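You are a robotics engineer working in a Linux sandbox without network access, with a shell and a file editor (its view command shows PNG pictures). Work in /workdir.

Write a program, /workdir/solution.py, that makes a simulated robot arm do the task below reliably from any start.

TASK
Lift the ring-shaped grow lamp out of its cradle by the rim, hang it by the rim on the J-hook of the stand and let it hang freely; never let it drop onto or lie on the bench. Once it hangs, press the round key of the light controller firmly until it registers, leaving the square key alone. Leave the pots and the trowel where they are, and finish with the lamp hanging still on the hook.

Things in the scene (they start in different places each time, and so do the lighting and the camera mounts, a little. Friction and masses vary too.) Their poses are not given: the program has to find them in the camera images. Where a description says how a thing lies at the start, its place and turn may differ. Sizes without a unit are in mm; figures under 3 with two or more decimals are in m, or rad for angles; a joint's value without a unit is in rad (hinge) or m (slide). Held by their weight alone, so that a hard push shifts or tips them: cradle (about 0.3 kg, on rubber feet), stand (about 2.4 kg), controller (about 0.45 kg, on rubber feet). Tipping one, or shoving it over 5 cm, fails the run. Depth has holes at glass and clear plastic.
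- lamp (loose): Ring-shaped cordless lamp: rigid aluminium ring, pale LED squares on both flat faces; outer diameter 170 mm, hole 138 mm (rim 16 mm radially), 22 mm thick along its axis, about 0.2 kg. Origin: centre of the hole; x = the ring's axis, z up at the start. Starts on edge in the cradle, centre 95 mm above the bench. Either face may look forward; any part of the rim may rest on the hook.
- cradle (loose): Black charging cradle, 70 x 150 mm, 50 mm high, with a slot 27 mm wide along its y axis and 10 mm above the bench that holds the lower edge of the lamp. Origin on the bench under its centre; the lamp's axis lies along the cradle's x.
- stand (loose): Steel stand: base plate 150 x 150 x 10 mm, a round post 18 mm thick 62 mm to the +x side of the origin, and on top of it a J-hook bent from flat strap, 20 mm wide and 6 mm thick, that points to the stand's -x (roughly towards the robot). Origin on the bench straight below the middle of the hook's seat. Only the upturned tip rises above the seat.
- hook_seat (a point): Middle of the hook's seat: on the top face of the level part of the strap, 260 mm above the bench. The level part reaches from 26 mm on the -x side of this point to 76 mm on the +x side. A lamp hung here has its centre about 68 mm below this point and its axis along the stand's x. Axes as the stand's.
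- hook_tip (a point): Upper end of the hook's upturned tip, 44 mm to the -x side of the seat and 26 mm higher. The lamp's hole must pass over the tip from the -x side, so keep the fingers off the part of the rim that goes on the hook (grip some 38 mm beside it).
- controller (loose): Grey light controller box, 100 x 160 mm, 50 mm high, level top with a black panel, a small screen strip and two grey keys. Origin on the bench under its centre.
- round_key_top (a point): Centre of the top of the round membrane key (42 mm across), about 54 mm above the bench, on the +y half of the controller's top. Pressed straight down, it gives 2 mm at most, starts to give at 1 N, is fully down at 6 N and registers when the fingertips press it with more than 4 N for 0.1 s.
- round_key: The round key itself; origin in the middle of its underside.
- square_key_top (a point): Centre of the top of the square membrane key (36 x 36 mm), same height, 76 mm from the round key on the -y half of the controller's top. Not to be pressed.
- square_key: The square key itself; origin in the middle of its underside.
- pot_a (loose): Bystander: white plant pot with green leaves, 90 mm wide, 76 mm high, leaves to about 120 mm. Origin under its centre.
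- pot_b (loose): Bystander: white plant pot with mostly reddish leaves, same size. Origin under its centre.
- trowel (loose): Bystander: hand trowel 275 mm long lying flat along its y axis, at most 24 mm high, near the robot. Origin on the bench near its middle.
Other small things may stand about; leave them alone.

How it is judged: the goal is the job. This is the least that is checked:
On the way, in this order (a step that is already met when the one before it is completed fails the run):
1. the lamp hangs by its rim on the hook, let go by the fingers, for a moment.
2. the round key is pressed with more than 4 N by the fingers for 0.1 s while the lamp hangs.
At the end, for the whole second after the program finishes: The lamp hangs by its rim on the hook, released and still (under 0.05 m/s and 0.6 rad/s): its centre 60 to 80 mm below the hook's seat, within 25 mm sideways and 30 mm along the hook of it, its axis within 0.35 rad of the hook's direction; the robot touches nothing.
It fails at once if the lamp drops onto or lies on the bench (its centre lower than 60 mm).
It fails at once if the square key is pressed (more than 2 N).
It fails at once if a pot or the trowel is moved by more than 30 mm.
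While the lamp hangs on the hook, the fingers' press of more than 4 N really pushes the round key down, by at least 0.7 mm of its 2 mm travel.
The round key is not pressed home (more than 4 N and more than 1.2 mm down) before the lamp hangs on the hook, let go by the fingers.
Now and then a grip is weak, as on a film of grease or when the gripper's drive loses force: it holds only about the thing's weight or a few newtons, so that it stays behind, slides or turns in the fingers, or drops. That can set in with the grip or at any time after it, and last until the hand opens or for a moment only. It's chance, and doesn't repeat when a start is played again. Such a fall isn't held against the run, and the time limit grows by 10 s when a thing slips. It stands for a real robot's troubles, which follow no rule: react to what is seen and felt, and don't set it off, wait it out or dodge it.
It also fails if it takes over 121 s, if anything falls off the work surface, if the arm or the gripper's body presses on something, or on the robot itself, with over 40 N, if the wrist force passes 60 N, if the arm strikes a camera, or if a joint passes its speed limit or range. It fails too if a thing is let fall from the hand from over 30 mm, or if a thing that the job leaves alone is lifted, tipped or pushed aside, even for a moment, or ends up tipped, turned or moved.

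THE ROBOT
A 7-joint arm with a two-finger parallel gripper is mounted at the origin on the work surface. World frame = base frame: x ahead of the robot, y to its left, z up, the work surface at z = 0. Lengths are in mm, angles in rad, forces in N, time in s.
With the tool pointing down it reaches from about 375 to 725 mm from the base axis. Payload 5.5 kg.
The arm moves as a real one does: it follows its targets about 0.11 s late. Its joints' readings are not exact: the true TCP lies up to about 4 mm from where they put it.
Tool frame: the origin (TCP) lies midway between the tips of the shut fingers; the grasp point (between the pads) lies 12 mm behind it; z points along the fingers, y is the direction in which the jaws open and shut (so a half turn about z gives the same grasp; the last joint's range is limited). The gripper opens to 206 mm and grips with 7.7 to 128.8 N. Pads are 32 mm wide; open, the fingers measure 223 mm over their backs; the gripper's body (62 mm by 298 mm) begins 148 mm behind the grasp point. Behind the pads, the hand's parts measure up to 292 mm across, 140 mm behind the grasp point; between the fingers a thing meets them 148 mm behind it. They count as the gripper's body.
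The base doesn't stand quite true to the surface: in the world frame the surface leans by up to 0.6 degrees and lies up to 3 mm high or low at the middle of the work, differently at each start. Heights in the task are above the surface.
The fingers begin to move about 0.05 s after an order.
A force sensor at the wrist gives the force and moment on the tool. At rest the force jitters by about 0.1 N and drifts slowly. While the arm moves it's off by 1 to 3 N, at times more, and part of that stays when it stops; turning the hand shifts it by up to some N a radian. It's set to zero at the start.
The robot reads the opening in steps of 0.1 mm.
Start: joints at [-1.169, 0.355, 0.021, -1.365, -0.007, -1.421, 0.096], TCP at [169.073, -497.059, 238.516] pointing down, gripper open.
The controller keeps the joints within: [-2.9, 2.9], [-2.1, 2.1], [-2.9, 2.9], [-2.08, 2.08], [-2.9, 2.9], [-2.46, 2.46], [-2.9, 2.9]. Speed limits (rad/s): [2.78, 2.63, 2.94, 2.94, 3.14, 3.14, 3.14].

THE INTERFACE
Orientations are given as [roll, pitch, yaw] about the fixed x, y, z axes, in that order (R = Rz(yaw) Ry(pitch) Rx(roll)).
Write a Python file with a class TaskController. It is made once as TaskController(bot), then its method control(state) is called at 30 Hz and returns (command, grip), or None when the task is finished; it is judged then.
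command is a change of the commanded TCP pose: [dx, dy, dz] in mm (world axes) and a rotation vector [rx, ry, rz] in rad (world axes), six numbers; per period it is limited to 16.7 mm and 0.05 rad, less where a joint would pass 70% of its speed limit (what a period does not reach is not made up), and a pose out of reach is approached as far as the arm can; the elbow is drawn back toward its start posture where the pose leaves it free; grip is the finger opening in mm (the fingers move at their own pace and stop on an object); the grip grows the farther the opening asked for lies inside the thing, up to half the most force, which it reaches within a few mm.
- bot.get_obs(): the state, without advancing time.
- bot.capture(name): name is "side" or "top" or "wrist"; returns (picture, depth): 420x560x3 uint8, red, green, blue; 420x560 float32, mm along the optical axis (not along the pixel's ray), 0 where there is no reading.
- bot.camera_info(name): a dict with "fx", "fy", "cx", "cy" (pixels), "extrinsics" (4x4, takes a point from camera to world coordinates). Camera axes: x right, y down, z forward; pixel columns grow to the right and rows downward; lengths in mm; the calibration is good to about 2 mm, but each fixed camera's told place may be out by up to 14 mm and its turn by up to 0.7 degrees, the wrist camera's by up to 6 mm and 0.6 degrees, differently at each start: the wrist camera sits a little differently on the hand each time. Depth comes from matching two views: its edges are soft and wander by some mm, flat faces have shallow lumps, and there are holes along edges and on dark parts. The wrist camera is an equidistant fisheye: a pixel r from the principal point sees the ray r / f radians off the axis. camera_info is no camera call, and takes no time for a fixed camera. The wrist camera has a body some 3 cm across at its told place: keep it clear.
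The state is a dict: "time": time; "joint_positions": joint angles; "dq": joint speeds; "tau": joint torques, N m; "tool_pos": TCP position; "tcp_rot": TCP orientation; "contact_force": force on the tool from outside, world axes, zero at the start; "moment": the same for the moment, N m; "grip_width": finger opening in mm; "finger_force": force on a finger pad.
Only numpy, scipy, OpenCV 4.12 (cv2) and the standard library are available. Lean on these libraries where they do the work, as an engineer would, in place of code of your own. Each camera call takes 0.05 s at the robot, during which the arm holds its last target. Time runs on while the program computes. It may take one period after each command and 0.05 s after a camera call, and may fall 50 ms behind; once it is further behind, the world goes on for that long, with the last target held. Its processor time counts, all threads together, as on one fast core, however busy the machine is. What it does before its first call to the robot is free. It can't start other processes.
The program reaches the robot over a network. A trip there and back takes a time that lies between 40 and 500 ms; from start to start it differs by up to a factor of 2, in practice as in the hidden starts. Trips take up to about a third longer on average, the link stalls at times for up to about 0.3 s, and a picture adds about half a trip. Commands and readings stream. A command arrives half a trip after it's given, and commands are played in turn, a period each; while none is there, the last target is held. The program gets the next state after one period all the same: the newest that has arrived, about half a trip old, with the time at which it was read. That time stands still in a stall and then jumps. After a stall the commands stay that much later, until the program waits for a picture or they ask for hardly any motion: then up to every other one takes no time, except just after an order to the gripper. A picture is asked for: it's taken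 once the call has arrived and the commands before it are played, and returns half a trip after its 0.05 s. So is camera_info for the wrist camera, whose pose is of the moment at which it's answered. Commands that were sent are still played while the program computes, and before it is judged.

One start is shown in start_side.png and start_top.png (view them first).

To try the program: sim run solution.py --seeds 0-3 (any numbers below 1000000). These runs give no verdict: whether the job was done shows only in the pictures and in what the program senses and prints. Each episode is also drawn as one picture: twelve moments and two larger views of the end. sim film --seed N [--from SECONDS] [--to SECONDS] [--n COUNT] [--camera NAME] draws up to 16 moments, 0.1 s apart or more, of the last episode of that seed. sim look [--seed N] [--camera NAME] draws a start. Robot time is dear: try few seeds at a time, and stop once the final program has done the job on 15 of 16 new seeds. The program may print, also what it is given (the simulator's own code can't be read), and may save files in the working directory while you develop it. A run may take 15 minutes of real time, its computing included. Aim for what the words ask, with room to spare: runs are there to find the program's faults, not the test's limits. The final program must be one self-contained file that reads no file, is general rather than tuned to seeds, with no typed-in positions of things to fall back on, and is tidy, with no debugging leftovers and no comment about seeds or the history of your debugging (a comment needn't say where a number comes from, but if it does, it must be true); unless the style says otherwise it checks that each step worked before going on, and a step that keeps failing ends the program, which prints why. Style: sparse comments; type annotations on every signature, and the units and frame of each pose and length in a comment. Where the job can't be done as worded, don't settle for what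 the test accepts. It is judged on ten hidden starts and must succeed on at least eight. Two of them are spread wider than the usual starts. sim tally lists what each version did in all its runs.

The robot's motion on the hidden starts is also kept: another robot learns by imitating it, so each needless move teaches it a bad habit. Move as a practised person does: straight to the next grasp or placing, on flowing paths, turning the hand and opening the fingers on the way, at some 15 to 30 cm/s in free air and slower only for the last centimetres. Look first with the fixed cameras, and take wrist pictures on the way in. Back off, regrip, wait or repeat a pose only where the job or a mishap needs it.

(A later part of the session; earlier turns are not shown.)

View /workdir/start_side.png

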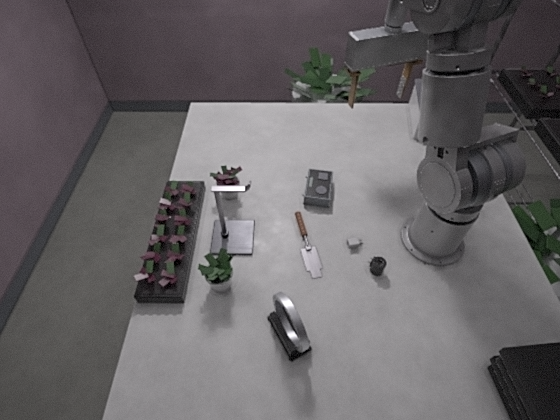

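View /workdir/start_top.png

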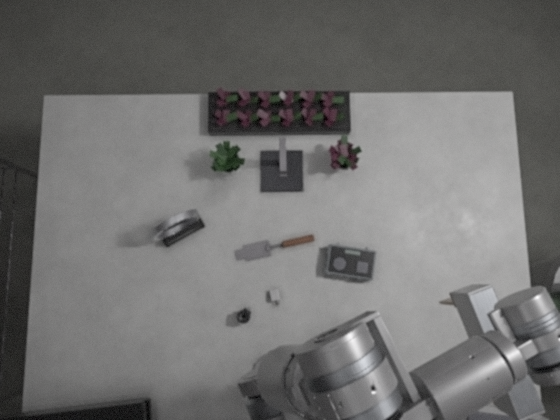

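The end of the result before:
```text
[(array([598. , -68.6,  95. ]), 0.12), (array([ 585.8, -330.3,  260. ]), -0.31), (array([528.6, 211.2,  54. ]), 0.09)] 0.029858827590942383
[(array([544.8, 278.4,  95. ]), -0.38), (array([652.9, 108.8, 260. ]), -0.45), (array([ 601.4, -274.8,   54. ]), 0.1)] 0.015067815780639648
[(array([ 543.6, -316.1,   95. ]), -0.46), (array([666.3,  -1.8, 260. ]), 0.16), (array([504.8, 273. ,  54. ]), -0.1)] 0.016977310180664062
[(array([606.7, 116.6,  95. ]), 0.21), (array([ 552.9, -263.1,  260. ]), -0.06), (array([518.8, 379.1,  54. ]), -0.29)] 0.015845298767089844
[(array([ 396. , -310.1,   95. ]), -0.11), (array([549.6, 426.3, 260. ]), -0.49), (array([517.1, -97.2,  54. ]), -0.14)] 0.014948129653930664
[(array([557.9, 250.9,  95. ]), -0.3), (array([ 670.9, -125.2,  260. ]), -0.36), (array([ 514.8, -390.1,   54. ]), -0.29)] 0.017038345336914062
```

```bash
cd /workdir; cat > rundev.sh <<'E'
cat solution.py devtail.py > dev.py; sim run dev.py --seeds $1
E
sh rundev.sh 0-1; ls pics
```

```text
seed 0: ran (21.97 s)
  peaks (forces smoothed over 0.04 s; joint_speed as a share of its limit): {'wrist_N': 28.88, 'joint_speed': 0.4}
  printed:
    held [41.92050456  0.         32.91682309] hook Pose(pos=array([645.27731754,  -8.92158796, 263.68769527]), yaw=0.19144717026916774) Pose(pos=array([652.45122295,  -5.88457917, 260.        ]), yaw=0.16232808263735427)
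    hung [  3.16865135   1.52756019 -68.40089623] 8.412332307572434e-05
    key gap 183.1856301755972
    key (array([487.01803825, 307.54472253,  61.25841961]), True) Pose(pos=array([494.97403759, 306.7068236 ,  54.        ]), yaw=-0.10492981104369958)
    The lamp hangs on the hook and the round key was pressed.
    log /workdir/data/r20647_2619.pkl
seed 1: ran (24.72 s)
  peaks (forces smoothed over 0.04 s; joint_speed as a share of its limit): {'wrist_N': 31.64, 'joint_speed': 0.23}
  printed:
    held [38.60082671  0.         30.94549656] hook Pose(pos=array([ 556.33270832, -281.1482392 ,  257.90355835]), yaw=-0.07941696565779338) Pose(pos=array([ 557.80964659, -294.72846789,  260.        ]), yaw=-0.05564450210910937)
    hung [  2.41906763  -0.55490791 -68.35077651] 0.0011545938890975271
    key gap 494.8830237554775
    key (array([530.71397872, 392.26222505,  54.95469121]), True) Pose(pos=array([534.48881164, 383.8508853 ,  54.        ]), yaw=-0.2867881671933947)
    The lamp hangs on the hook and the round key was pressed.
    log /workdir/data/r20649_2618.pkl
seed 0 drawn, picture: /workdir/pics/film_8_0.png
seed 1 drawn, picture: /workdir/pics/film_8_1.png
2 run
f.png
film_8_0.png
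film_8_1.png
m.png
side_all.png
top_all.png
w.png
```

View /workdir/pics/film_8_0.png

```bash
cd /workdir; cat > pl.py <<'E'
import pickle,sys,numpy as np,cv2
from scipy.spatial.transform import Rotation as Ro
L=pickle.load(open(sys.argv[1],'rb')); rows=L['rows']
t=np.array([r[0]['time'] for r in rows]); g=lambda k:np.array([r[0][k] for r in rows])
R=Ro.from_euler('xyz',g('tcp_rot'))
P=g('tool_pos'); v=np.r_[0,np.linalg.norm(np.diff(P,axis=0),axis=1)/np.maximum(np.diff(t),1e-3)]
panels=[('z, speed',np.c_[P[:,2],np.clip(v,0,400)],None),('force',g('contact_force'),(-6,12)),('moment tool',R.inv().apply(g('moment')),(-.5,.5)),('width,ff',np.c_[g('grip_width'),g('finger_force')],(0,100))]
W,H=1600,230; out=[]
for name,Y,lim in panels:
    im=np.full((H,W,3),255,np.uint8); lo,hi=lim or (Y.min(),Y.max())
    X=(t/t[-1]*(W-50)+45).astype(int)
    for s in range(int(t[-1])+1): x=int(s/t[-1]*(W-50)+45); cv2.line(im,(x,0),(x,H),(230,230,230)); cv2.putText(im,str(s),(x,H-3),0,.4,(0,0,0))
    for y in np.linspace(lo,hi,10 if name=='force' else 11): yy=int(H-15-(y-lo)/(hi-lo)*(H-25)); cv2.line(im,(40,yy),(W,yy),(230,230,230)); cv2.putText(im,'%.3g'%round(y,3),(0,yy),0,.35,(0,0,0))
    for k in range(Y.shape[1]): cv2.polylines(im,[np.c_[X,H-15-(Y[:,k]-lo)/(hi-lo)*(H-25)].astype(np.int32)],False,[(0,0,255),(0,160,0),(255,0,0)][k])
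    for c in L['caps']: x=int(c[2]['time']/t[-1]*(W-50)+45); cv2.line(im,(x,0),(x,20),(255,0,255),2)
    cv2.putText(im,name,(50,14),0,.5,(0,0,0)); out.append(im)
cv2.imwrite('pics/plot.png',np.vstack(out))
ims=[np.vstack([c[1][0][:300,:,::-1],cv2.applyColorMap(np.clip((c[1][1][:300]-150)/350*255,0,255).astype(np.uint8),cv2.COLORMAP_TURBO)]) for c in L['caps'][2:]]
while len(ims)%3: ims.append(ims[0]*0)
cv2.imwrite('pics/caps.png',np.vstack([np.hstack(ims[i:i+3]) for i in range(0,len(ims),3)]))
if len(sys.argv)>2:
    np.set_printoptions(precision=2,suppress=True,linewidth=170)
    for r,m in zip(rows,R.inv().apply(g('moment'))):
        s=r[0]
        if float(sys.argv[2])<s['time']<float(sys.argv[3]): print('%.2f'%s['time'],s['tool_pos'],'%.2f'%r[1][2],s['contact_force'],np.round(m*1000),'%.1f %.1f'%(s['grip_width'],s['finger_force']),r[2],r[3])
E
python3 pl.py data/r20647_2619.pkl
```

View /workdir/pics/plot.png

View /workdir/pics/caps.png

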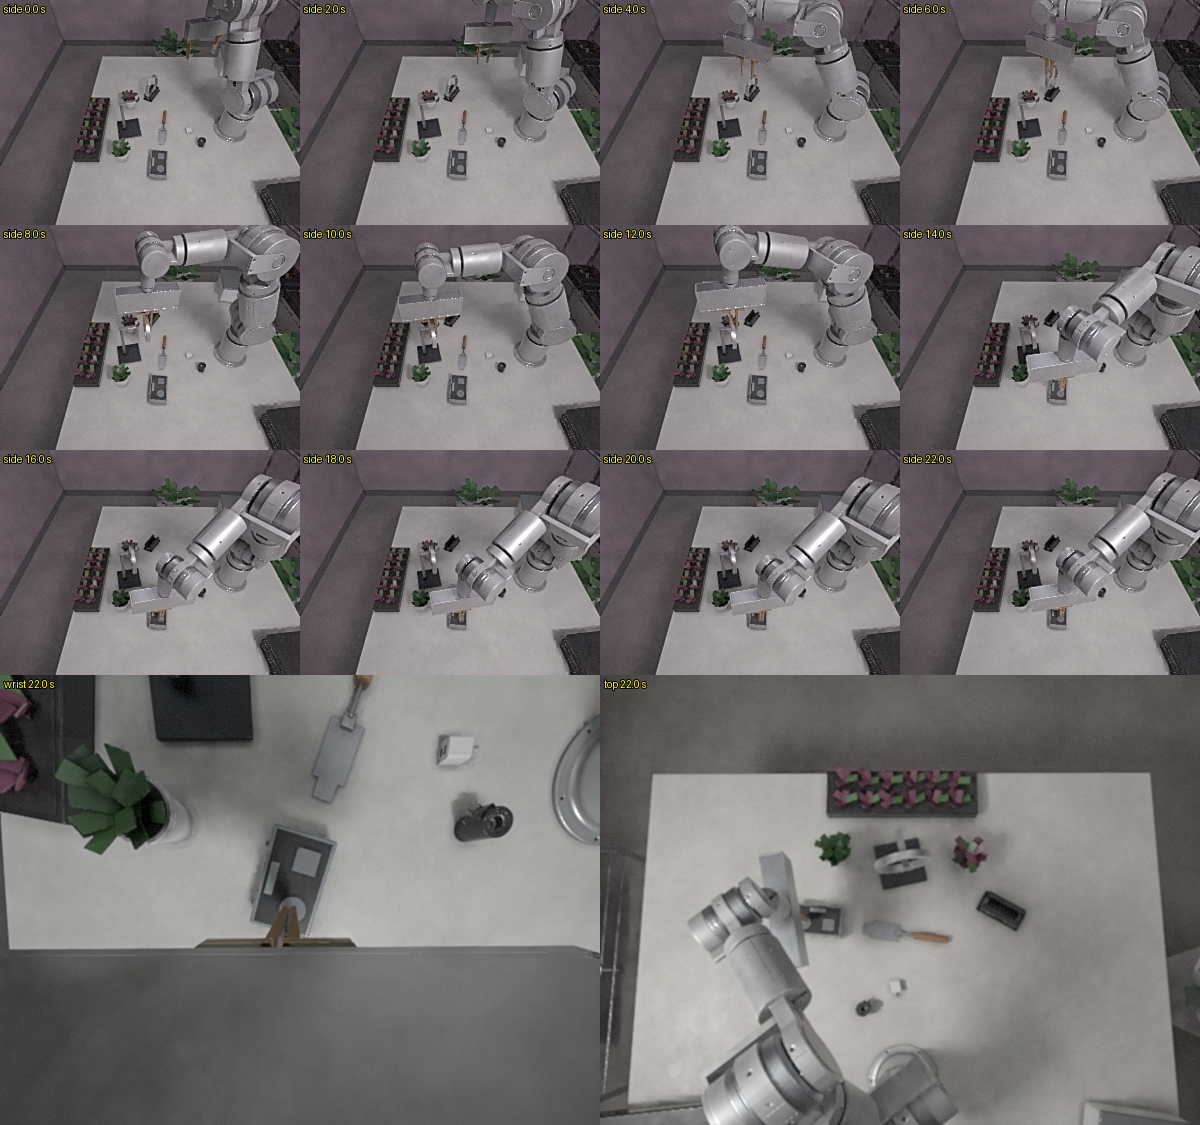

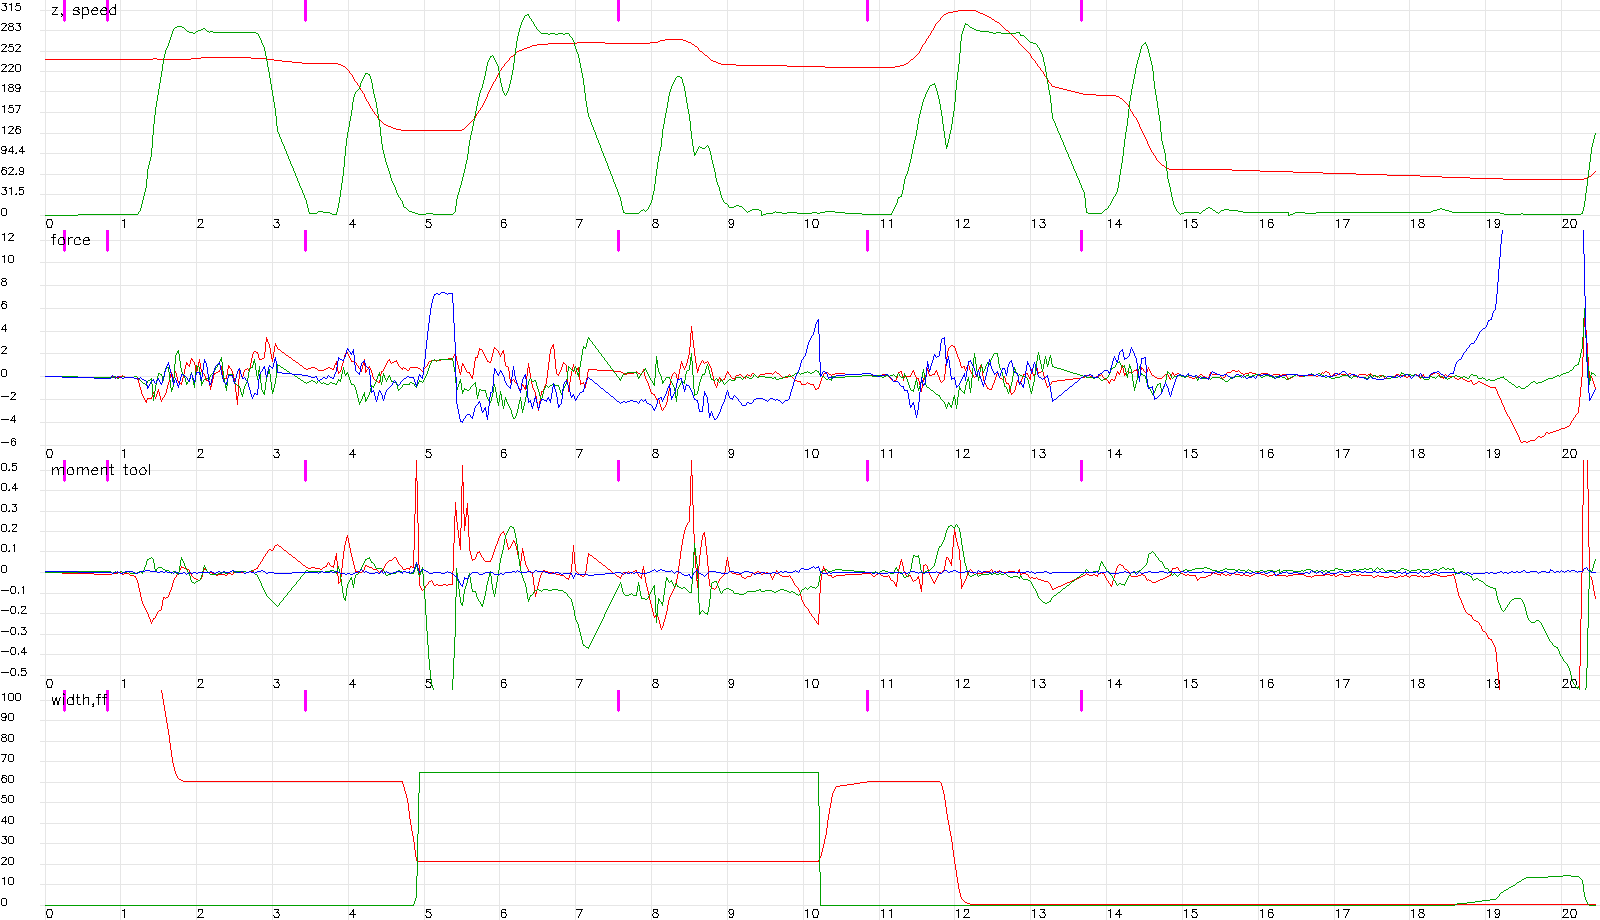

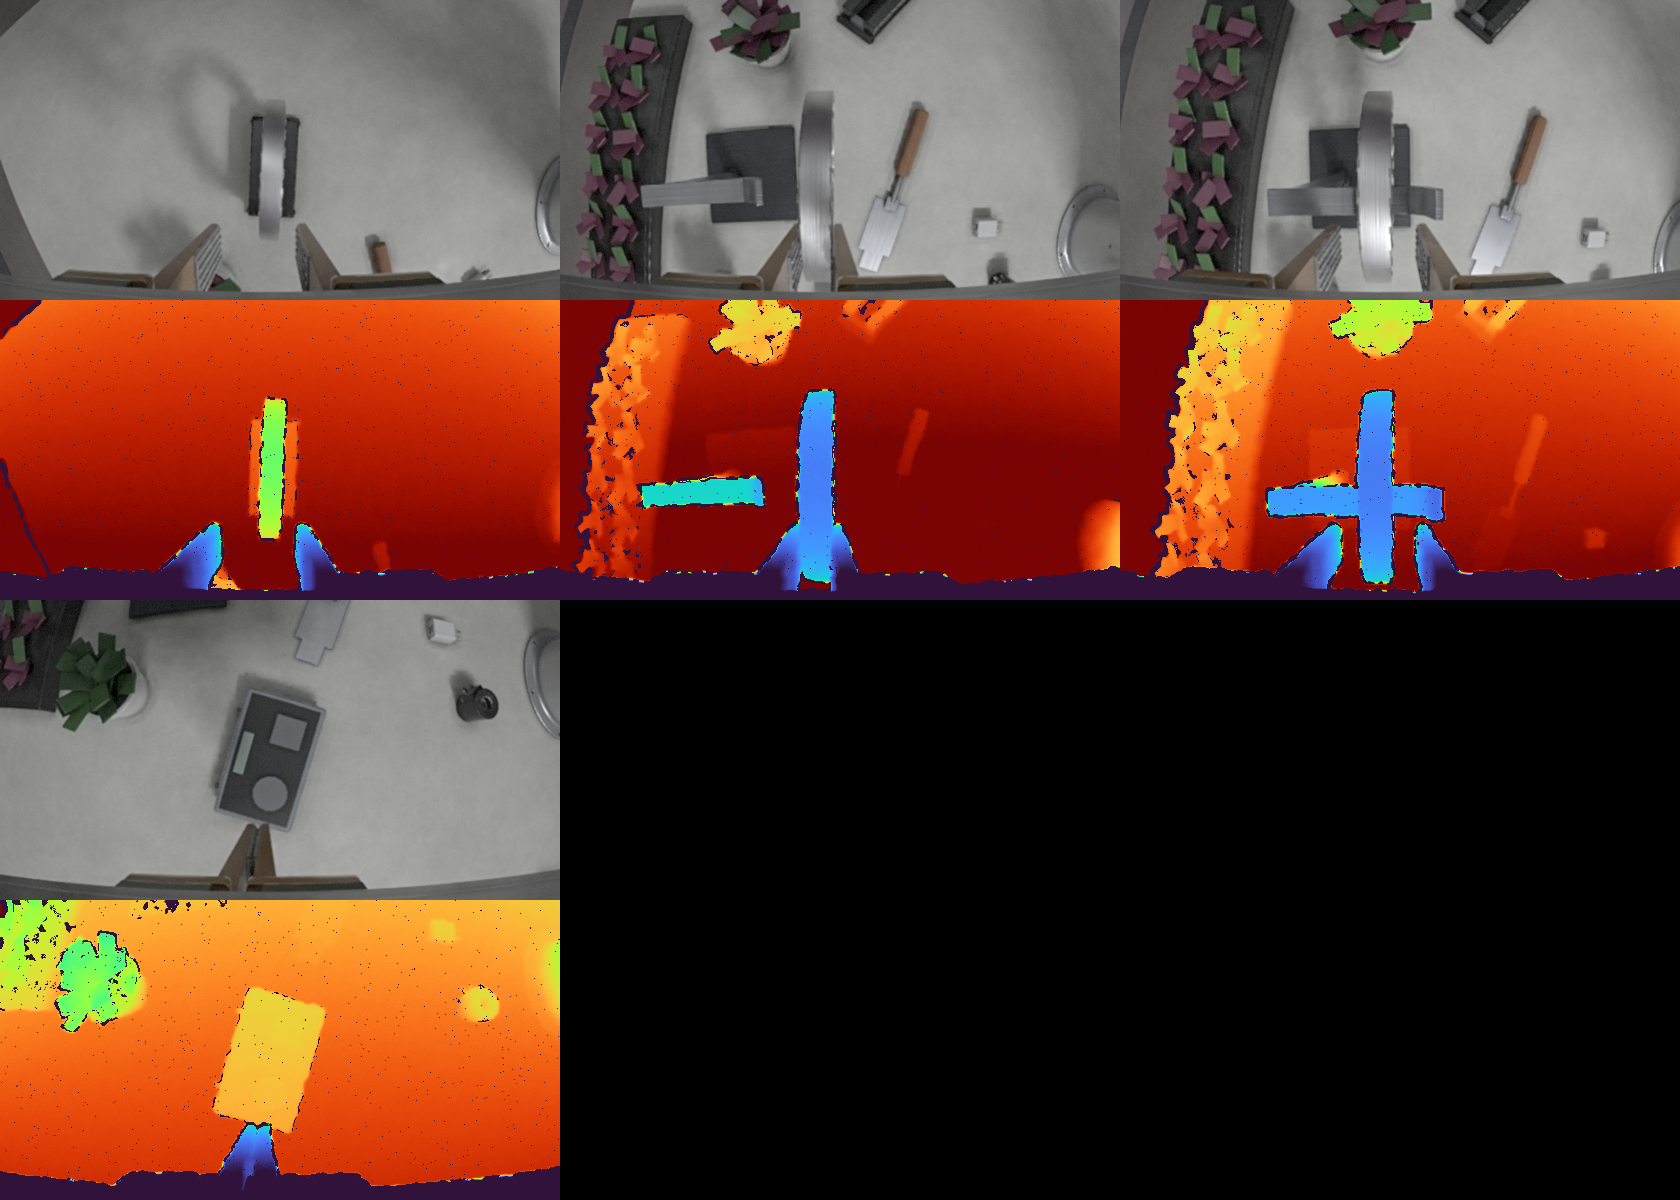

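```bash
cd /workdir; python3 pl.py data/r20647_2619.pkl 4.4 5.8;echo; python3 pl.py data/r20647_2619.pkl 7 10.4; echo; python3 pl.py data/r20647_2619.pkl 18.4 19.8; python3 pl.py data/r20649_2618.pkl
```

View /workdir/pics/plot.png

```text
4.41 [ 546.39 -285.6   147.01] 129.73 [-0.49  0.37 -1.24] [ 0. 21. -6.] 60.0 0.0 60.0 pick_up/move
4.44 [ 546.61 -285.39  143.21] 129.73 [ 0.42 -0.66 -1.47] [ 7. 21.  8.] 60.0 0.0 10.0 pick_up/wait_for/hold
4.47 [ 547.03 -285.27  140.86] 129.73 [ 0.52  0.32 -2.06] [15.  9. -7.] 60.0 0.0 10.0 pick_up/wait_for/hold
4.51 [ 548.05 -285.16  137.72] 129.73 [ 1.15 -0.43 -1.23] [ 45. -14.   4.] 60.0 0.0 10.0 pick_up/wait_for/hold
4.54 [ 548.92 -285.17  135.74] 129.73 [ 1.48  0.08 -0.93] [ 56. -11.  -6.] 60.0 0.0 10.0 pick_up/wait_for/hold
4.58 [ 549.65 -285.22  134.08] 129.73 [ 1.16 -0.46 -0.79] [60. -4. -5.] 60.0 0.0 10.0 pick_up/wait_for/hold
4.61 [ 550.16 -285.21  132.69] 129.73 [ 1.33 -0.49 -0.35] [72. -4.  2.] 60.0 0.0 10.0 pick_up/wait_for/hold
4.63 [ 550.37 -285.15  131.81] 129.73 [ 1.43 -0.53 -0.58] [67.  1.  7.] 60.0 0.0 10.0 pick_up/wait_for/hold
4.67 [ 550.47 -284.97  130.86] 129.73 [ 0.95 -1.23 -0.81] [42.  8.  3.] 60.0 0.0 10.0 pick_up/wait_for/hold
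4.71 [ 550.44 -284.68  130.07] 129.73 [ 0.59 -0.85 -0.35] [27.  1. -3.] 60.0 0.0 10.0 pick_up/wait_for/hold
4.73 [ 550.44 -284.5   129.8 ] 129.73 [ 0.85 -0.69 -0.23] [13.  3.  5.] 58.2 0.0 10.0 pick_up/wait_for/hold
4.78 [ 550.53 -284.24  129.63] 129.73 [ 0.52 -0.72  0.01] [21. -2. -2.] 51.4 0.0 10.0 pick_up/wait_for/hold
4.81 [ 550.68 -284.13  129.59] 129.73 [ 0.62 -0.68 -0.12] [13. -3.  3.] 44.2 0.0 10.0 pick_up/wait_for/hold
4.83 [ 550.75 -284.09  129.59] 129.73 [ 0.82 -0.52 -0.06] [29. -7. -3.] 40.3 0.0 10.0 pick_up/wait_for/hold
4.86 [ 550.87 -284.05  129.59] 129.73 [ 0.83 -0.63 -0.03] [23. -5.  4.] 32.2 0.0 10.0 pick_up/wait_for/hold
4.90 [ 550.95 -284.01  129.57] 129.73 [ 0.78 -0.92 -0.9 ] [562.  40.  48.] 21.9 4.0 10.0 pick_up/wait_for/hold
4.94 [ 550.99 -283.99  129.57] 129.94 [ 0.75 -0.37  0.16] [-65. -18.   1.] 21.3 64.4 10.0 hang/move
4.97 [ 551.   -283.99  129.57] 130.35 [ 0.44 -0.5  -0.17] [-87.  24.  15.] 21.3 64.4 10.0 hang/move
5.01 [ 551.   -283.98  129.56] 131.05 [ 0.74 -0.23  1.15] [-78. -94.   9.] 21.3 64.4 10.0 hang/move
5.04 [ 550.99 -283.94  129.52] 132.20 [0.94 0.4  3.59] [ -59. -323.    3.] 21.3 64.4 10.0 hang/move
5.07 [ 551.   -283.91  129.49] 133.81 [1.31 0.89 5.13] [ -46. -452.   -3.] 21.3 64.4 10.0 hang/move
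5.09 [ 551.01 -283.87  129.47] 135.68 [1.42 1.36 6.32] [ -40. -543.   -3.] 21.3 64.4 10.0 hang/move
5.13 [ 551.02 -283.85  129.44] 137.80 [1.39 1.48 7.17] [ -63. -623.    0.] 21.3 64.4 10.0 hang/move
5.17 [ 551.03 -283.84  129.44] 140.17 [1.45 1.33 7.32] [ -59. -619.   -2.] 21.3 64.4 10.0 hang/move
5.20 [ 551.04 -283.84  129.44] 142.73 [1.45 1.55 7.23] [ -64. -614.    1.] 21.3 64.4 10.0 hang/move
5.23 [ 551.04 -283.85  129.45] 145.64 [1.54 1.48 7.43] [ -61. -622.   -4.] 21.3 64.4 10.0 hang/move
5.28 [ 551.04 -283.85  129.44] 149.05 [1.49 1.5  7.35] [ -60. -619.   -5.] 21.3 64.4 10.0 hang/move
5.31 [ 551.04 -283.85  129.45] 153.12 [1.51 1.51 7.25] [ -62. -622.    4.] 21.3 64.4 10.0 hang/move
5.33 [ 551.04 -283.84  129.44] 157.95 [1.58 1.53 7.35] [ -59. -626.   -2.] 21.3 64.4 10.0 hang/move
5.38 [ 551.04 -283.85  129.44] 163.56 [1.52 1.61 7.34] [ -61. -618.   -5.] 21.3 64.4 10.0 hang/move
5.41 [ 550.85 -283.8   129.49] 169.95 [2.08 0.2  2.22] [ 342. -262.  -21.] 21.3 64.4 10.0 hang/move
5.43 [ 550.34 -283.63  129.67] 177.12 [ 1.56 -1.3  -2.19] [269.  18. -16.] 21.3 64.4 10.0 hang/move
5.47 [ 548.78 -283.06  130.47] 184.87 [ 0.18 -0.27 -3.9 ] [ 114. -140.  -57.] 21.3 64.4 10.0 hang/move
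5.51 [ 547.71 -282.73  131.89] 192.89 [ 1.15 -1.46 -4.03] [ 523. -163.  -68.] 21.3 64.4 10.0 hang/move
5.53 [ 547.23 -282.62  133.49] 200.87 [ 0.93 -1.01 -3.69] [203. -88. -24.] 21.3 64.4 10.0 hang/move
5.58 [ 547.16 -282.47  137.15] 208.51 [ 0.41 -1.22 -3.35] [334. -43. -35.] 21.3 64.4 10.0 hang/move
5.60 [ 547.5  -282.28  139.92] 215.45 [ 0.36 -1.14 -3.33] [116.  -3. -13.] 21.3 64.4 10.0 hang/move
5.64 [ 548.35 -281.61  145.35] 221.63 [-0.18 -0.8  -3.68] [ 59. -92.   2.] 21.3 64.4 10.0 hang/move
5.67 [ 549.12 -280.91  150.42] 227.14 [ 1.71 -0.52 -2.64] [ 68. -92.  -1.] 21.3 64.4 10.0 hang/move
5.71 [ 549.85 -280.19  156.05] 232.03 [ 1.7  -1.88 -2.47] [  97. -125.    1.] 21.3 64.4 10.0 hang/move
5.73 [ 550.26 -279.67  160.62] 236.41 [ 2.51 -1.09 -2.17] [ 104. -141.   -9.] 21.3 64.4 10.0 hang/move
5.77 [ 550.55 -279.13  167.19] 240.37 [ 2.3  -1.21 -3.18] [  73. -167.   -8.] 21.3 64.4 10.0 hang/move

7.03 [546.39 -14.44 264.08] 263.70 [ 0.84  0.03 -1.7 ] [  -5. -256.   -9.] 21.3 64.4 10.0 hang/move
7.06 [547.41  -8.8  264.35] 263.70 [-0.67  1.1  -1.42] [ -17. -298.   -9.] 21.3 64.4 10.0 hang/move
7.11 [549.82   1.21 264.95] 263.70 [-0.55  2.69 -1.31] [ -20. -354.  -11.] 21.3 64.4 10.0 hang/look/hold
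7.13 [551.19   5.49 265.21] 263.70 [-0.94  2.44 -0.57] [  -8. -363.   -6.] 21.3 64.4 10.0 hang/look/hold
7.17 [552.95  10.28 265.45] 262.83 [ 0.6   3.4  -0.09] [  93. -371.  -13.] 21.3 64.4 10.0 hang/move
7.58 [557.84  19.32 262.79] 262.96 [ 0.42 -0.33 -2.37] [-31. -50.   2.] 21.3 64.4 10.0 hang/move
7.63 [557.87  19.17 262.85] 263.25 [ 0.26  0.15 -2.21] [  -2. -102.  -10.] 21.3 64.4 10.0 hang/move
7.66 [557.91  19.18 262.87] 263.73 [ 0.23  0.26 -2.24] [  -3. -114.    2.] 21.3 64.4 10.0 hang/move
7.69 [557.97  19.18 262.92] 264.42 [ 0.3   0.4  -2.16] [   5. -113.   -3.] 21.3 64.4 10.0 hang/move
7.73 [558.05  19.19 262.97] 265.25 [ 0.27  0.33 -2.14] [  -6. -103.    2.] 21.3 64.4 10.0 hang/move
7.76 [558.1   19.19 263.01] 266.13 [ 0.28  0.34 -2.19] [   3. -112.   -3.] 21.3 64.4 10.0 hang/move
7.80 [558.16  19.2  263.06] 266.94 [ 0.44  0.38 -2.21] [   9. -110.    1.] 21.3 64.4 10.0 hang/move
7.83 [558.19  19.22 263.1 ] 267.59 [ 0.3  -0.12 -2.39] [-16. -51.   1.] 21.3 64.4 10.0 hang/move
7.87 [558.32  19.42 263.18] 268.03 [ 0.19  0.25 -1.99] [ -28. -126.   -3.] 21.3 64.4 10.0 hang/move
7.89 [558.45  19.57 263.27] 268.25 [ 0.62  0.48 -2.21] [  29. -125.   -7.] 21.3 64.4 10.0 hang/move
7.92 [558.53  19.64 263.43] 268.30 [-0.07  0.71 -2.02] [ -39. -130.   -3.] 21.3 64.4 10.0 hang/move
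7.95 [558.66  19.65 263.6 ] 268.30 [-0.4   0.36 -2.38] [ -77. -126.    2.] 21.3 64.4 10.0 hang/move
8.00 [559.45  19.69 264.18] 268.21 [-1.44 -0.31 -2.56] [-167.  -94.    5.] 21.3 64.4 10.0 hang/move
8.03 [560.67  19.92 264.78] 267.93 [-1.58 -0.82 -2.93] [-218.  -65.   13.] 21.3 64.4 10.0 hang/move
8.07 [562.65  20.31 265.54] 267.37 [-1.98  1.73 -2.6 ] [-205. -245.    7.] 21.3 64.4 10.0 hang/move
8.09 [564.69  20.49 266.21] 266.47 [-1.89  0.44 -1.91] [-222. -125.    8.] 21.3 64.4 10.0 hang/move
8.12 [568.16  20.83 267.15] 265.18 [-2.77  0.01 -1.79] [-280. -148.   14.] 21.3 64.4 10.0 hang/move
8.14 [570.25  20.99 267.62] 263.37 [-2.98 -0.62 -2.22] [-267. -162.    9.] 21.3 64.4 10.0 hang/move
8.20 [579.43  21.59 269.15] 260.86 [-2.42 -0.04 -1.35] [-198.  -25.    5.] 21.3 64.4 10.0 hang/move
8.23 [585.59  22.31 269.72] 257.72 [-1.05 -0.06 -0.67] [-123.  -51.    4.] 21.3 64.4 10.0 hang/move
8.27 [592.06  23.23 270.04] 254.29 [-0.01 -0.51 -1.97] [-106.  -41.    8.] 21.3 64.4 10.0 hang/move
8.30 [598.77  24.33 270.1 ] 250.81 [ 0.35 -0.93 -1.48] [-80. -72.  -3.] 21.3 64.4 10.0 hang/move
8.33 [605.68  25.62 269.94] 247.49 [ 0.15 -2.15 -0.88] [-44. -55.   5.] 21.3 64.4 10.0 hang/move
8.34 [607.43  25.97 269.87] 244.48 [-0.46 -1.21 -0.23] [-24. -66.   4.] 21.3 64.4 10.0 hang/move
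8.40 [619.48  28.53 268.93] 241.85 [ 1.29 -0.4  -0.17] [123. -76.  -3.] 21.3 64.4 10.0 hang/move
8.43 [625.73  29.99 267.97] 239.45 [ 0.67 -0.61 -1.27] [200. -73. -13.] 21.3 64.4 10.0 hang/move
8.46 [629.91  31.   267.03] 237.12 [ 1.09  0.46 -0.69] [227. -82. -15.] 21.3 64.4 10.0 hang/move
8.50 [635.68  32.4  264.88] 234.90 [ 2.    0.6  -0.88] [249. -95.  -9.] 21.3 64.4 10.0 hang/move
8.53 [638.17  33.   263.19] 232.99 [ 4.44  2.07 -1.22] [ 661. -100.  -31.] 21.3 64.4 10.0 hang/move
8.57 [639.35  33.39 259.61] 231.43 [ 2.13 -1.68 -2.02] [115. 140.   2.] 21.3 64.4 10.0 hang/move
8.60 [639.54  34.12 256.41] 230.34 [ 0.37 -1.49 -2.11] [-75.  26.  15.] 21.3 64.4 10.0 hang/move
8.63 [640.05  35.17 253.11] 229.70 [ 1.02 -0.57 -3.09] [  67. -206.   -3.] 21.3 64.4 10.0 hang/move
8.67 [640.41  35.82 249.78] 229.43 [ 1.44  0.18 -3.09] [ 174. -185.   -9.] 21.3 64.4 10.0 hang/move
8.70 [640.12  35.82 246.38] 229.30 [ 1.14  0.18 -1.26] [ 197. -196.  -18.] 21.3 64.4 10.0 hang/move
8.73 [639.27  35.23 242.98] 229.30 [ 1.36  1.05 -1.84] [  64. -207.   -3.] 21.3 64.4 10.0 hang/hold
8.77 [638.3   34.23 239.89] 229.30 [ 1.07  0.44 -3.6 ] [ -64. -155.    3.] 21.3 64.4 10.0 hang/hold
8.79 [637.77  33.42 237.89] 229.30 [ 0.61 -0.28 -3.08] [-71. -53.   3.] 21.3 64.4 10.0 hang/hold
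8.83 [637.37  32.55 235.14] 229.30 [-0.53 -0.33 -3.76] [-82. -46.   5.] 21.3 64.4 10.0 hang/hold
8.85 [637.39  32.41 234.26] 229.30 [-0.94 -0.15 -3.7 ] [-72. -44.   0.] 21.3 64.4 10.0 hang/hold
8.90 [637.84  32.41 232.3 ] 229.30 [-0.06 -0.53 -3.23] [-36. -85.   1.] 21.3 64.4 10.0 hang/hold
8.93 [638.2   32.53 231.73] 229.30 [-0.37 -0.25 -2.7 ] [ -23. -103.   -7.] 21.3 64.4 10.0 hang/hold
8.97 [638.85  32.75 231.25] 229.30 [-0.27 -0.66 -2.08] [-11. -83.  -6.] 21.3 64.4 10.0 hang/hold
9.00 [639.31  32.96 231.1 ] 229.30 [ 0.47 -0.42 -1.17] [ 73. -78.  -3.] 21.3 64.4 10.0 hang/hold
9.03 [639.46  33.12 230.91] 229.30 [ 0.19 -0.23 -1.79] [  8. -85.   7.] 21.3 64.4 10.0 hang/hold
9.07 [639.49  33.39 230.55] 229.30 [-0.17 -0.3  -1.96] [ -3. -88.   3.] 21.3 64.4 10.0 hang/hold
9.09 [639.41  33.54 230.29] 229.30 [-0.27 -0.35 -1.67] [  -5. -102.    2.] 21.3 64.4 10.0 hang/hold
9.12 [639.25  33.72 229.89] 229.30 [ 0.14 -0.07 -1.79] [  -8. -103.   -2.] 21.3 64.4 10.0 hang/hold
9.17 [639.04  33.87 229.4 ] 229.30 [ 0.21 -0.04 -2.25] [  -8. -108.   -3.] 21.3 64.4 10.0 hang/hold
9.20 [638.92  33.93 229.07] 229.30 [ 0.03 -0.25 -2.51] [ -24. -109.    0.] 21.3 64.4 10.0 hang/hold
9.23 [638.89  33.95 228.85] 229.17 [-0.14  0.03 -2.5 ] [ -27. -102.    4.] 21.3 64.4 10.0 hang
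9.27 [639.    33.97 228.76] 229.04 [ 0.21 -0.07 -2.28] [-22. -91.   5.] 21.3 64.4 10.0 hang
9.30 [639.2   33.97 228.79] 228.90 [-0.01 -0.18 -2.38] [-19. -95.  -2.] 21.3 64.4 10.0 hang
9.33 [639.46  33.96 228.88] 228.77 [ 0.27 -0.06 -2.28] [ -6. -94.   0.] 21.3 64.4 10.0 hang
9.36 [639.66  33.98 228.97] 228.64 [ 0.21  0.19 -2.02] [ -6. -93.  -9.] 21.3 64.4 10.0 hang
9.39 [639.91  34.   229.13] 228.50 [-0.1  -0.04 -1.89] [  5. -89.  -3.] 21.3 64.4 10.0 hang
9.43 [640.16  34.02 229.3 ] 228.37 [ 0.23  0.06 -1.91] [ -0. -82.  -3.] 21.3 64.4 10.0 hang
9.45 [640.23  34.03 229.35] 228.24 [ 0.17  0.02 -1.9 ] [ -7. -91.  -1.] 21.3 64.4 10.0 hang
9.45 [640.23  34.03 229.35] 228.10 [ 0.17  0.02 -1.9 ] [ -7. -91.  -1.] 21.3 64.4 10.0 hang
9.53 [640.41  34.1  229.47] 227.97 [ 0.32 -0.07 -2.19] [  1. -90.  -3.] 21.3 64.4 10.0 hang
9.57 [640.36  34.12 229.43] 227.84 [ 0.3  -0.08 -1.96] [ -8. -88.  -3.] 21.3 64.4 10.0 hang
9.59 [640.37  34.14 229.36] 227.70 [ 0.21 -0.13 -1.95] [-35. -91.  -0.] 21.3 64.4 10.0 hang
9.63 [640.49  34.17 229.19] 227.57 [ 0.45 -0.09 -2.11] [ -6. -99.   2.] 21.3 64.4 10.0 hang
9.65 [640.53  34.17 229.13] 227.44 [ 0.36 -0.23 -2.05] [  8. -93.  -3.] 21.3 64.4 10.0 hang
9.70 [640.56  34.16 228.98] 227.30 [ 0.13 -0.14 -2.15] [-14. -82.   5.] 21.3 64.4 10.0 hang
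9.72 [640.56  34.15 228.9 ] 227.17 [-0.04 -0.17 -2.35] [-20. -84.   1.] 21.3 64.4 10.0 hang
9.77 [640.57  34.2  228.78] 227.04 [-0.03 -0.02 -2.07] [-18. -87.   4.] 21.3 64.4 10.0 hang
9.79 [640.59  34.24 228.7 ] 226.90 [-0.04  0.03 -2.09] [-19. -95.  -0.] 21.3 64.4 10.0 hang
9.82 [640.61  34.26 228.63] 226.77 [ 0.15 -0.03 -1.94] [-15. -98.   1.] 21.3 64.4 10.0 hang
9.84 [640.63  34.29 228.54] 226.64 [ 0.05 -0.02 -1.2 ] [-28. -91.   1.] 21.3 64.4 10.0 hang
9.90 [640.67  34.23 228.37] 226.64 [-0.35  0.27 -0.07] [ -63. -103.   11.] 21.3 64.4 60.0 hang/wait_for/hold
9.93 [640.67  34.19 228.28] 226.64 [-0.45  0.34  0.5 ] [ -80. -112.    1.] 21.3 64.4 60.0 hang/wait_for/hold
9.96 [640.68  34.18 228.2 ] 226.64 [-0.46  0.18  1.01] [ -98. -104.   15.] 21.3 64.4 60.0 hang/wait_for/hold
9.98 [640.69  34.16 228.14] 226.64 [-0.66  0.28  1.4 ] [-128.  -86.   18.] 21.3 64.4 60.0 hang/wait_for/hold
10.03 [640.72  34.14 228.04] 226.64 [-0.66  0.34  1.89] [-168.  -75.   17.] 21.3 64.4 60.0 hang/wait_for/hold
10.06 [640.75  34.13 227.95] 226.64 [-0.55  0.5   2.69] [-174.  -81.   15.] 21.3 64.4 60.0 hang/wait_for/hold
10.10 [640.8   34.14 227.84] 226.64 [-0.71  0.28  3.33] [-201.  -69.   21.] 21.3 64.4 60.0 hang/wait_for/hold
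10.13 [640.83  34.16 227.74] 226.64 [-0.72  0.33  3.68] [-219.  -72.   28.] 21.3 64.4 60.0 hang/wait_for/hold
10.17 [640.88  34.17 227.64] 226.64 [-1.12  0.59  4.47] [-235.  -78.   21.] 21.3 64.4 60.0 hang/wait_for/hold
10.20 [640.91  34.19 227.55] 226.64 [-1.06  0.49  5.  ] [-252.  -66.   27.] 21.3 64.4 60.0 hang/wait_for/hold
10.23 [640.94  34.2  227.42] 226.64 [-0.49  0.12  0.03] [-50.  -1.  -1.] 23.2 0.0 60.0 hang/wait_for/hold
10.27 [640.98  34.22 227.28] 226.64 [0.2  0.03 0.42] [29. 12. -4.] 28.4 0.0 60.0 hang/wait_for/hold
10.30 [640.93  34.23 227.12] 226.64 [ 0.32 -0.23  0.33] [ 1. 16. -7.] 35.3 0.0 60.0 hang/wait_for/hold
10.33 [640.82  34.22 226.96] 226.64 [ 0.28 -0.15 -0.14] [-16.   6.  -2.] 43.0 0.0 60.0 hang/wait_for/hold
10.37 [640.71  34.2  226.81] 226.64 [ 0.1  -0.3   0.06] [-17.   7.  -7.] 50.8 0.0 60.0 hang/look/hold
10.39 [640.63  34.21 226.72] 226.64 [ 0.19 -0.01 -0.12] [-22.   8.   2.] 54.6 0.0 60.0 hang/look/hold

18.41 [487.51 309.39  58.52] 57.06 [ 0.02 -0.11  0.31] [-18.  19.   0.] 0.4 0.0 0.0 press_key
18.44 [487.36 309.29  58.3 ] 56.93 [-0.12  0.1   0.12] [-20.  26.  -2.] 0.4 0.0 0.0 press_key
18.48 [487.25 309.21  58.1 ] 56.79 [ 0.2  -0.12 -0.07] [-22.  17.  -1.] 0.4 0.0 0.0 press_key
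18.50 [487.18 309.16  57.95] 56.66 [ 0.02 -0.24  0.05] [-13.  20.   0.] 0.4 0.0 0.0 press_key
18.54 [487.13 309.12  57.75] 56.53 [ 0.02 -0.08  0.28] [-14.  15.  -1.] 0.4 0.0 0.0 press_key
18.57 [487.11 309.1   57.6 ] 56.39 [0.02 0.02 0.28] [-10.  21.  -1.] 0.4 0.0 0.0 press_key
18.60 [487.11 309.1   57.5 ] 56.26 [-0.19  0.14  1.05] [-41.  -8.   1.] 0.4 0.4 0.0 press_key
18.64 [487.12 309.11  57.35] 56.13 [-0.28  0.02  1.38] [-110.   -2.   -3.] 0.4 0.6 0.0 press_key
18.68 [487.12 309.11  57.24] 55.99 [-0.11 -0.09  1.58] [-139.    4.    1.] 0.4 0.7 0.0 press_key
18.71 [487.12 309.11  57.13] 55.86 [-0.25  0.01  2.02] [-165.   -1.   -7.] 0.4 0.9 0.0 press_key
18.73 [487.13 309.1   57.05] 55.73 [-0.34 -0.05  2.22] [-192.   -7.   -7.] 0.4 1.0 0.0 press_key
18.77 [487.12 309.11  56.89] 55.59 [-0.45 -0.17  2.59] [-205.  -13.   -2.] 0.4 1.1 0.0 press_key
18.81 [487.12 309.11  56.76] 55.46 [-0.33  0.2   2.9 ] [-210.  -18.   -8.] 0.4 1.3 0.0 press_key
18.84 [487.13 309.1   56.63] 55.33 [-0.7   0.13  2.92] [-227.  -37.   -6.] 0.4 1.5 0.0 press_key
18.88 [487.13 309.11  56.5 ] 55.19 [-0.59  0.08  3.26] [-239.  -28.   -7.] 0.4 1.6 0.0 press_key
18.91 [487.12 309.13  56.37] 55.06 [-0.41 -0.14  3.69] [-243.  -35.   -4.] 0.4 1.8 0.0 press_key
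18.94 [487.12 309.12  56.24] 54.93 [-0.47 -0.12  4.09] [-266.  -44.   -4.] 0.4 1.9 0.0 press_key
18.96 [487.12 309.11  56.17] 54.79 [-0.59 -0.05  4.18] [-281.  -44.   -5.] 0.4 2.0 0.0 press_key
19.01 [487.12 309.12  55.97] 54.66 [-0.78 -0.3   4.43] [-296.  -63.    2.] 0.4 2.3 0.0 press_key
19.04 [487.12 309.13  55.84] 54.53 [-0.91 -0.24  4.9 ] [-321.  -69.   -6.] 0.4 2.4 0.0 press_key
19.07 [487.13 309.11  55.71] 54.39 [-0.92 -0.32  5.06] [-329.  -73.   -1.] 0.4 2.6 0.0 press_key
19.11 [487.13 309.12  55.57] 54.26 [-0.93 -0.31  5.7 ] [-353.  -79.   -3.] 0.4 2.7 0.0 press_key
19.13 [487.13 309.12  55.48] 54.26 [-0.94 -0.28  5.87] [-366.  -79.   -6.] 0.4 2.9 0.0 press_key/hold
19.16 [487.13 309.12  55.39] 54.26 [-1.39 -0.14  7.78] [-460. -129.   -0.] 0.4 3.8 0.0 press_key/hold
19.21 [487.13 309.13  55.26] 54.26 [-2.2  -0.1  12.21] [-728. -181.    5.] 0.4 6.0 0.0 press_key/hold
19.23 [487.13 309.12  55.22] 54.26 [-2.51  0.06 13.69] [-816. -190.   -3.] 0.4 6.7 0.0 press_key/hold
19.25 [487.13 309.13  55.21] 54.26 [-2.77 -0.15 14.3 ] [-893. -187.    1.] 0.4 7.1 0.0 press_key/hold
19.30 [487.15 309.12  55.16] 54.26 [-3.48 -0.43 16.19] [-1118.  -155.    -5.] 0.4 8.0 0.0 press_key/hold
19.34 [487.15 309.13  55.11] 54.26 [-3.93 -0.58 17.72] [-1299.  -136.     4.] 0.4 8.9 0.0 press_key/hold
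19.38 [487.15 309.14  55.07] 54.26 [-4.5  -0.75 19.29] [-1436.  -129.     2.] 0.4 9.7 0.0 press_key/hold
19.40 [487.16 309.14  55.04] 54.26 [-4.83 -0.95 20.61] [-1553.  -128.     4.] 0.4 10.3 0.0 press_key/hold
19.44 [487.17 309.15  54.98] 54.26 [-5.39 -0.84 22.84] [-1737.  -126.     0.] 0.4 11.4 0.0 press_key/hold
19.47 [487.18 309.15  54.94] 54.26 [-5.82 -1.04 24.23] [-1829.  -133.     3.] 0.4 12.1 0.0 press_key/hold
19.51 [487.17 309.15  54.9 ] 54.26 [-5.72 -1.02 26.06] [-1854.  -156.     8.] 0.4 13.0 0.0 press_key/hold
19.54 [487.17 309.15  54.88] 54.26 [-5.8  -0.86 26.95] [-1858.  -200.     0.] 0.4 13.4 0.0 press_key/hold
19.57 [487.16 309.15  54.87] 54.26 [-5.72 -0.76 27.13] [-1841.  -227.     2.] 0.4 13.5 0.0 press_key/hold
19.61 [487.17 309.14  54.88] 54.26 [-5.61 -0.51 26.88] [-1813.  -243.     6.] 0.4 13.4 0.0 press_key/hold
19.64 [487.17 309.14  54.89] 54.26 [-5.57 -0.42 26.81] [-1784.  -242.     4.] 0.4 13.3 0.0 press_key/hold
19.68 [487.16 309.14  54.88] 54.26 [-5.43 -0.6  26.65] [-1745.  -235.     4.] 0.4 13.3 0.0 press_key/hold
19.70 [487.16 309.14  54.88] 54.26 [-5.27 -0.53 26.44] [-1718.  -235.    -4.] 0.4 13.3 0.0 press_key/hold
19.74 [487.17 309.15  54.89] 54.26 [-5.32 -0.51 26.9 ] [-1681.  -251.     4.] 0.4 13.4 0.0 press_key/hold
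19.77 [487.16 309.13  54.87] 54.26 [-5.2  -0.37 27.12] [-1659.  -278.     3.] 0.4 13.5 0.0 press_key/hold
```

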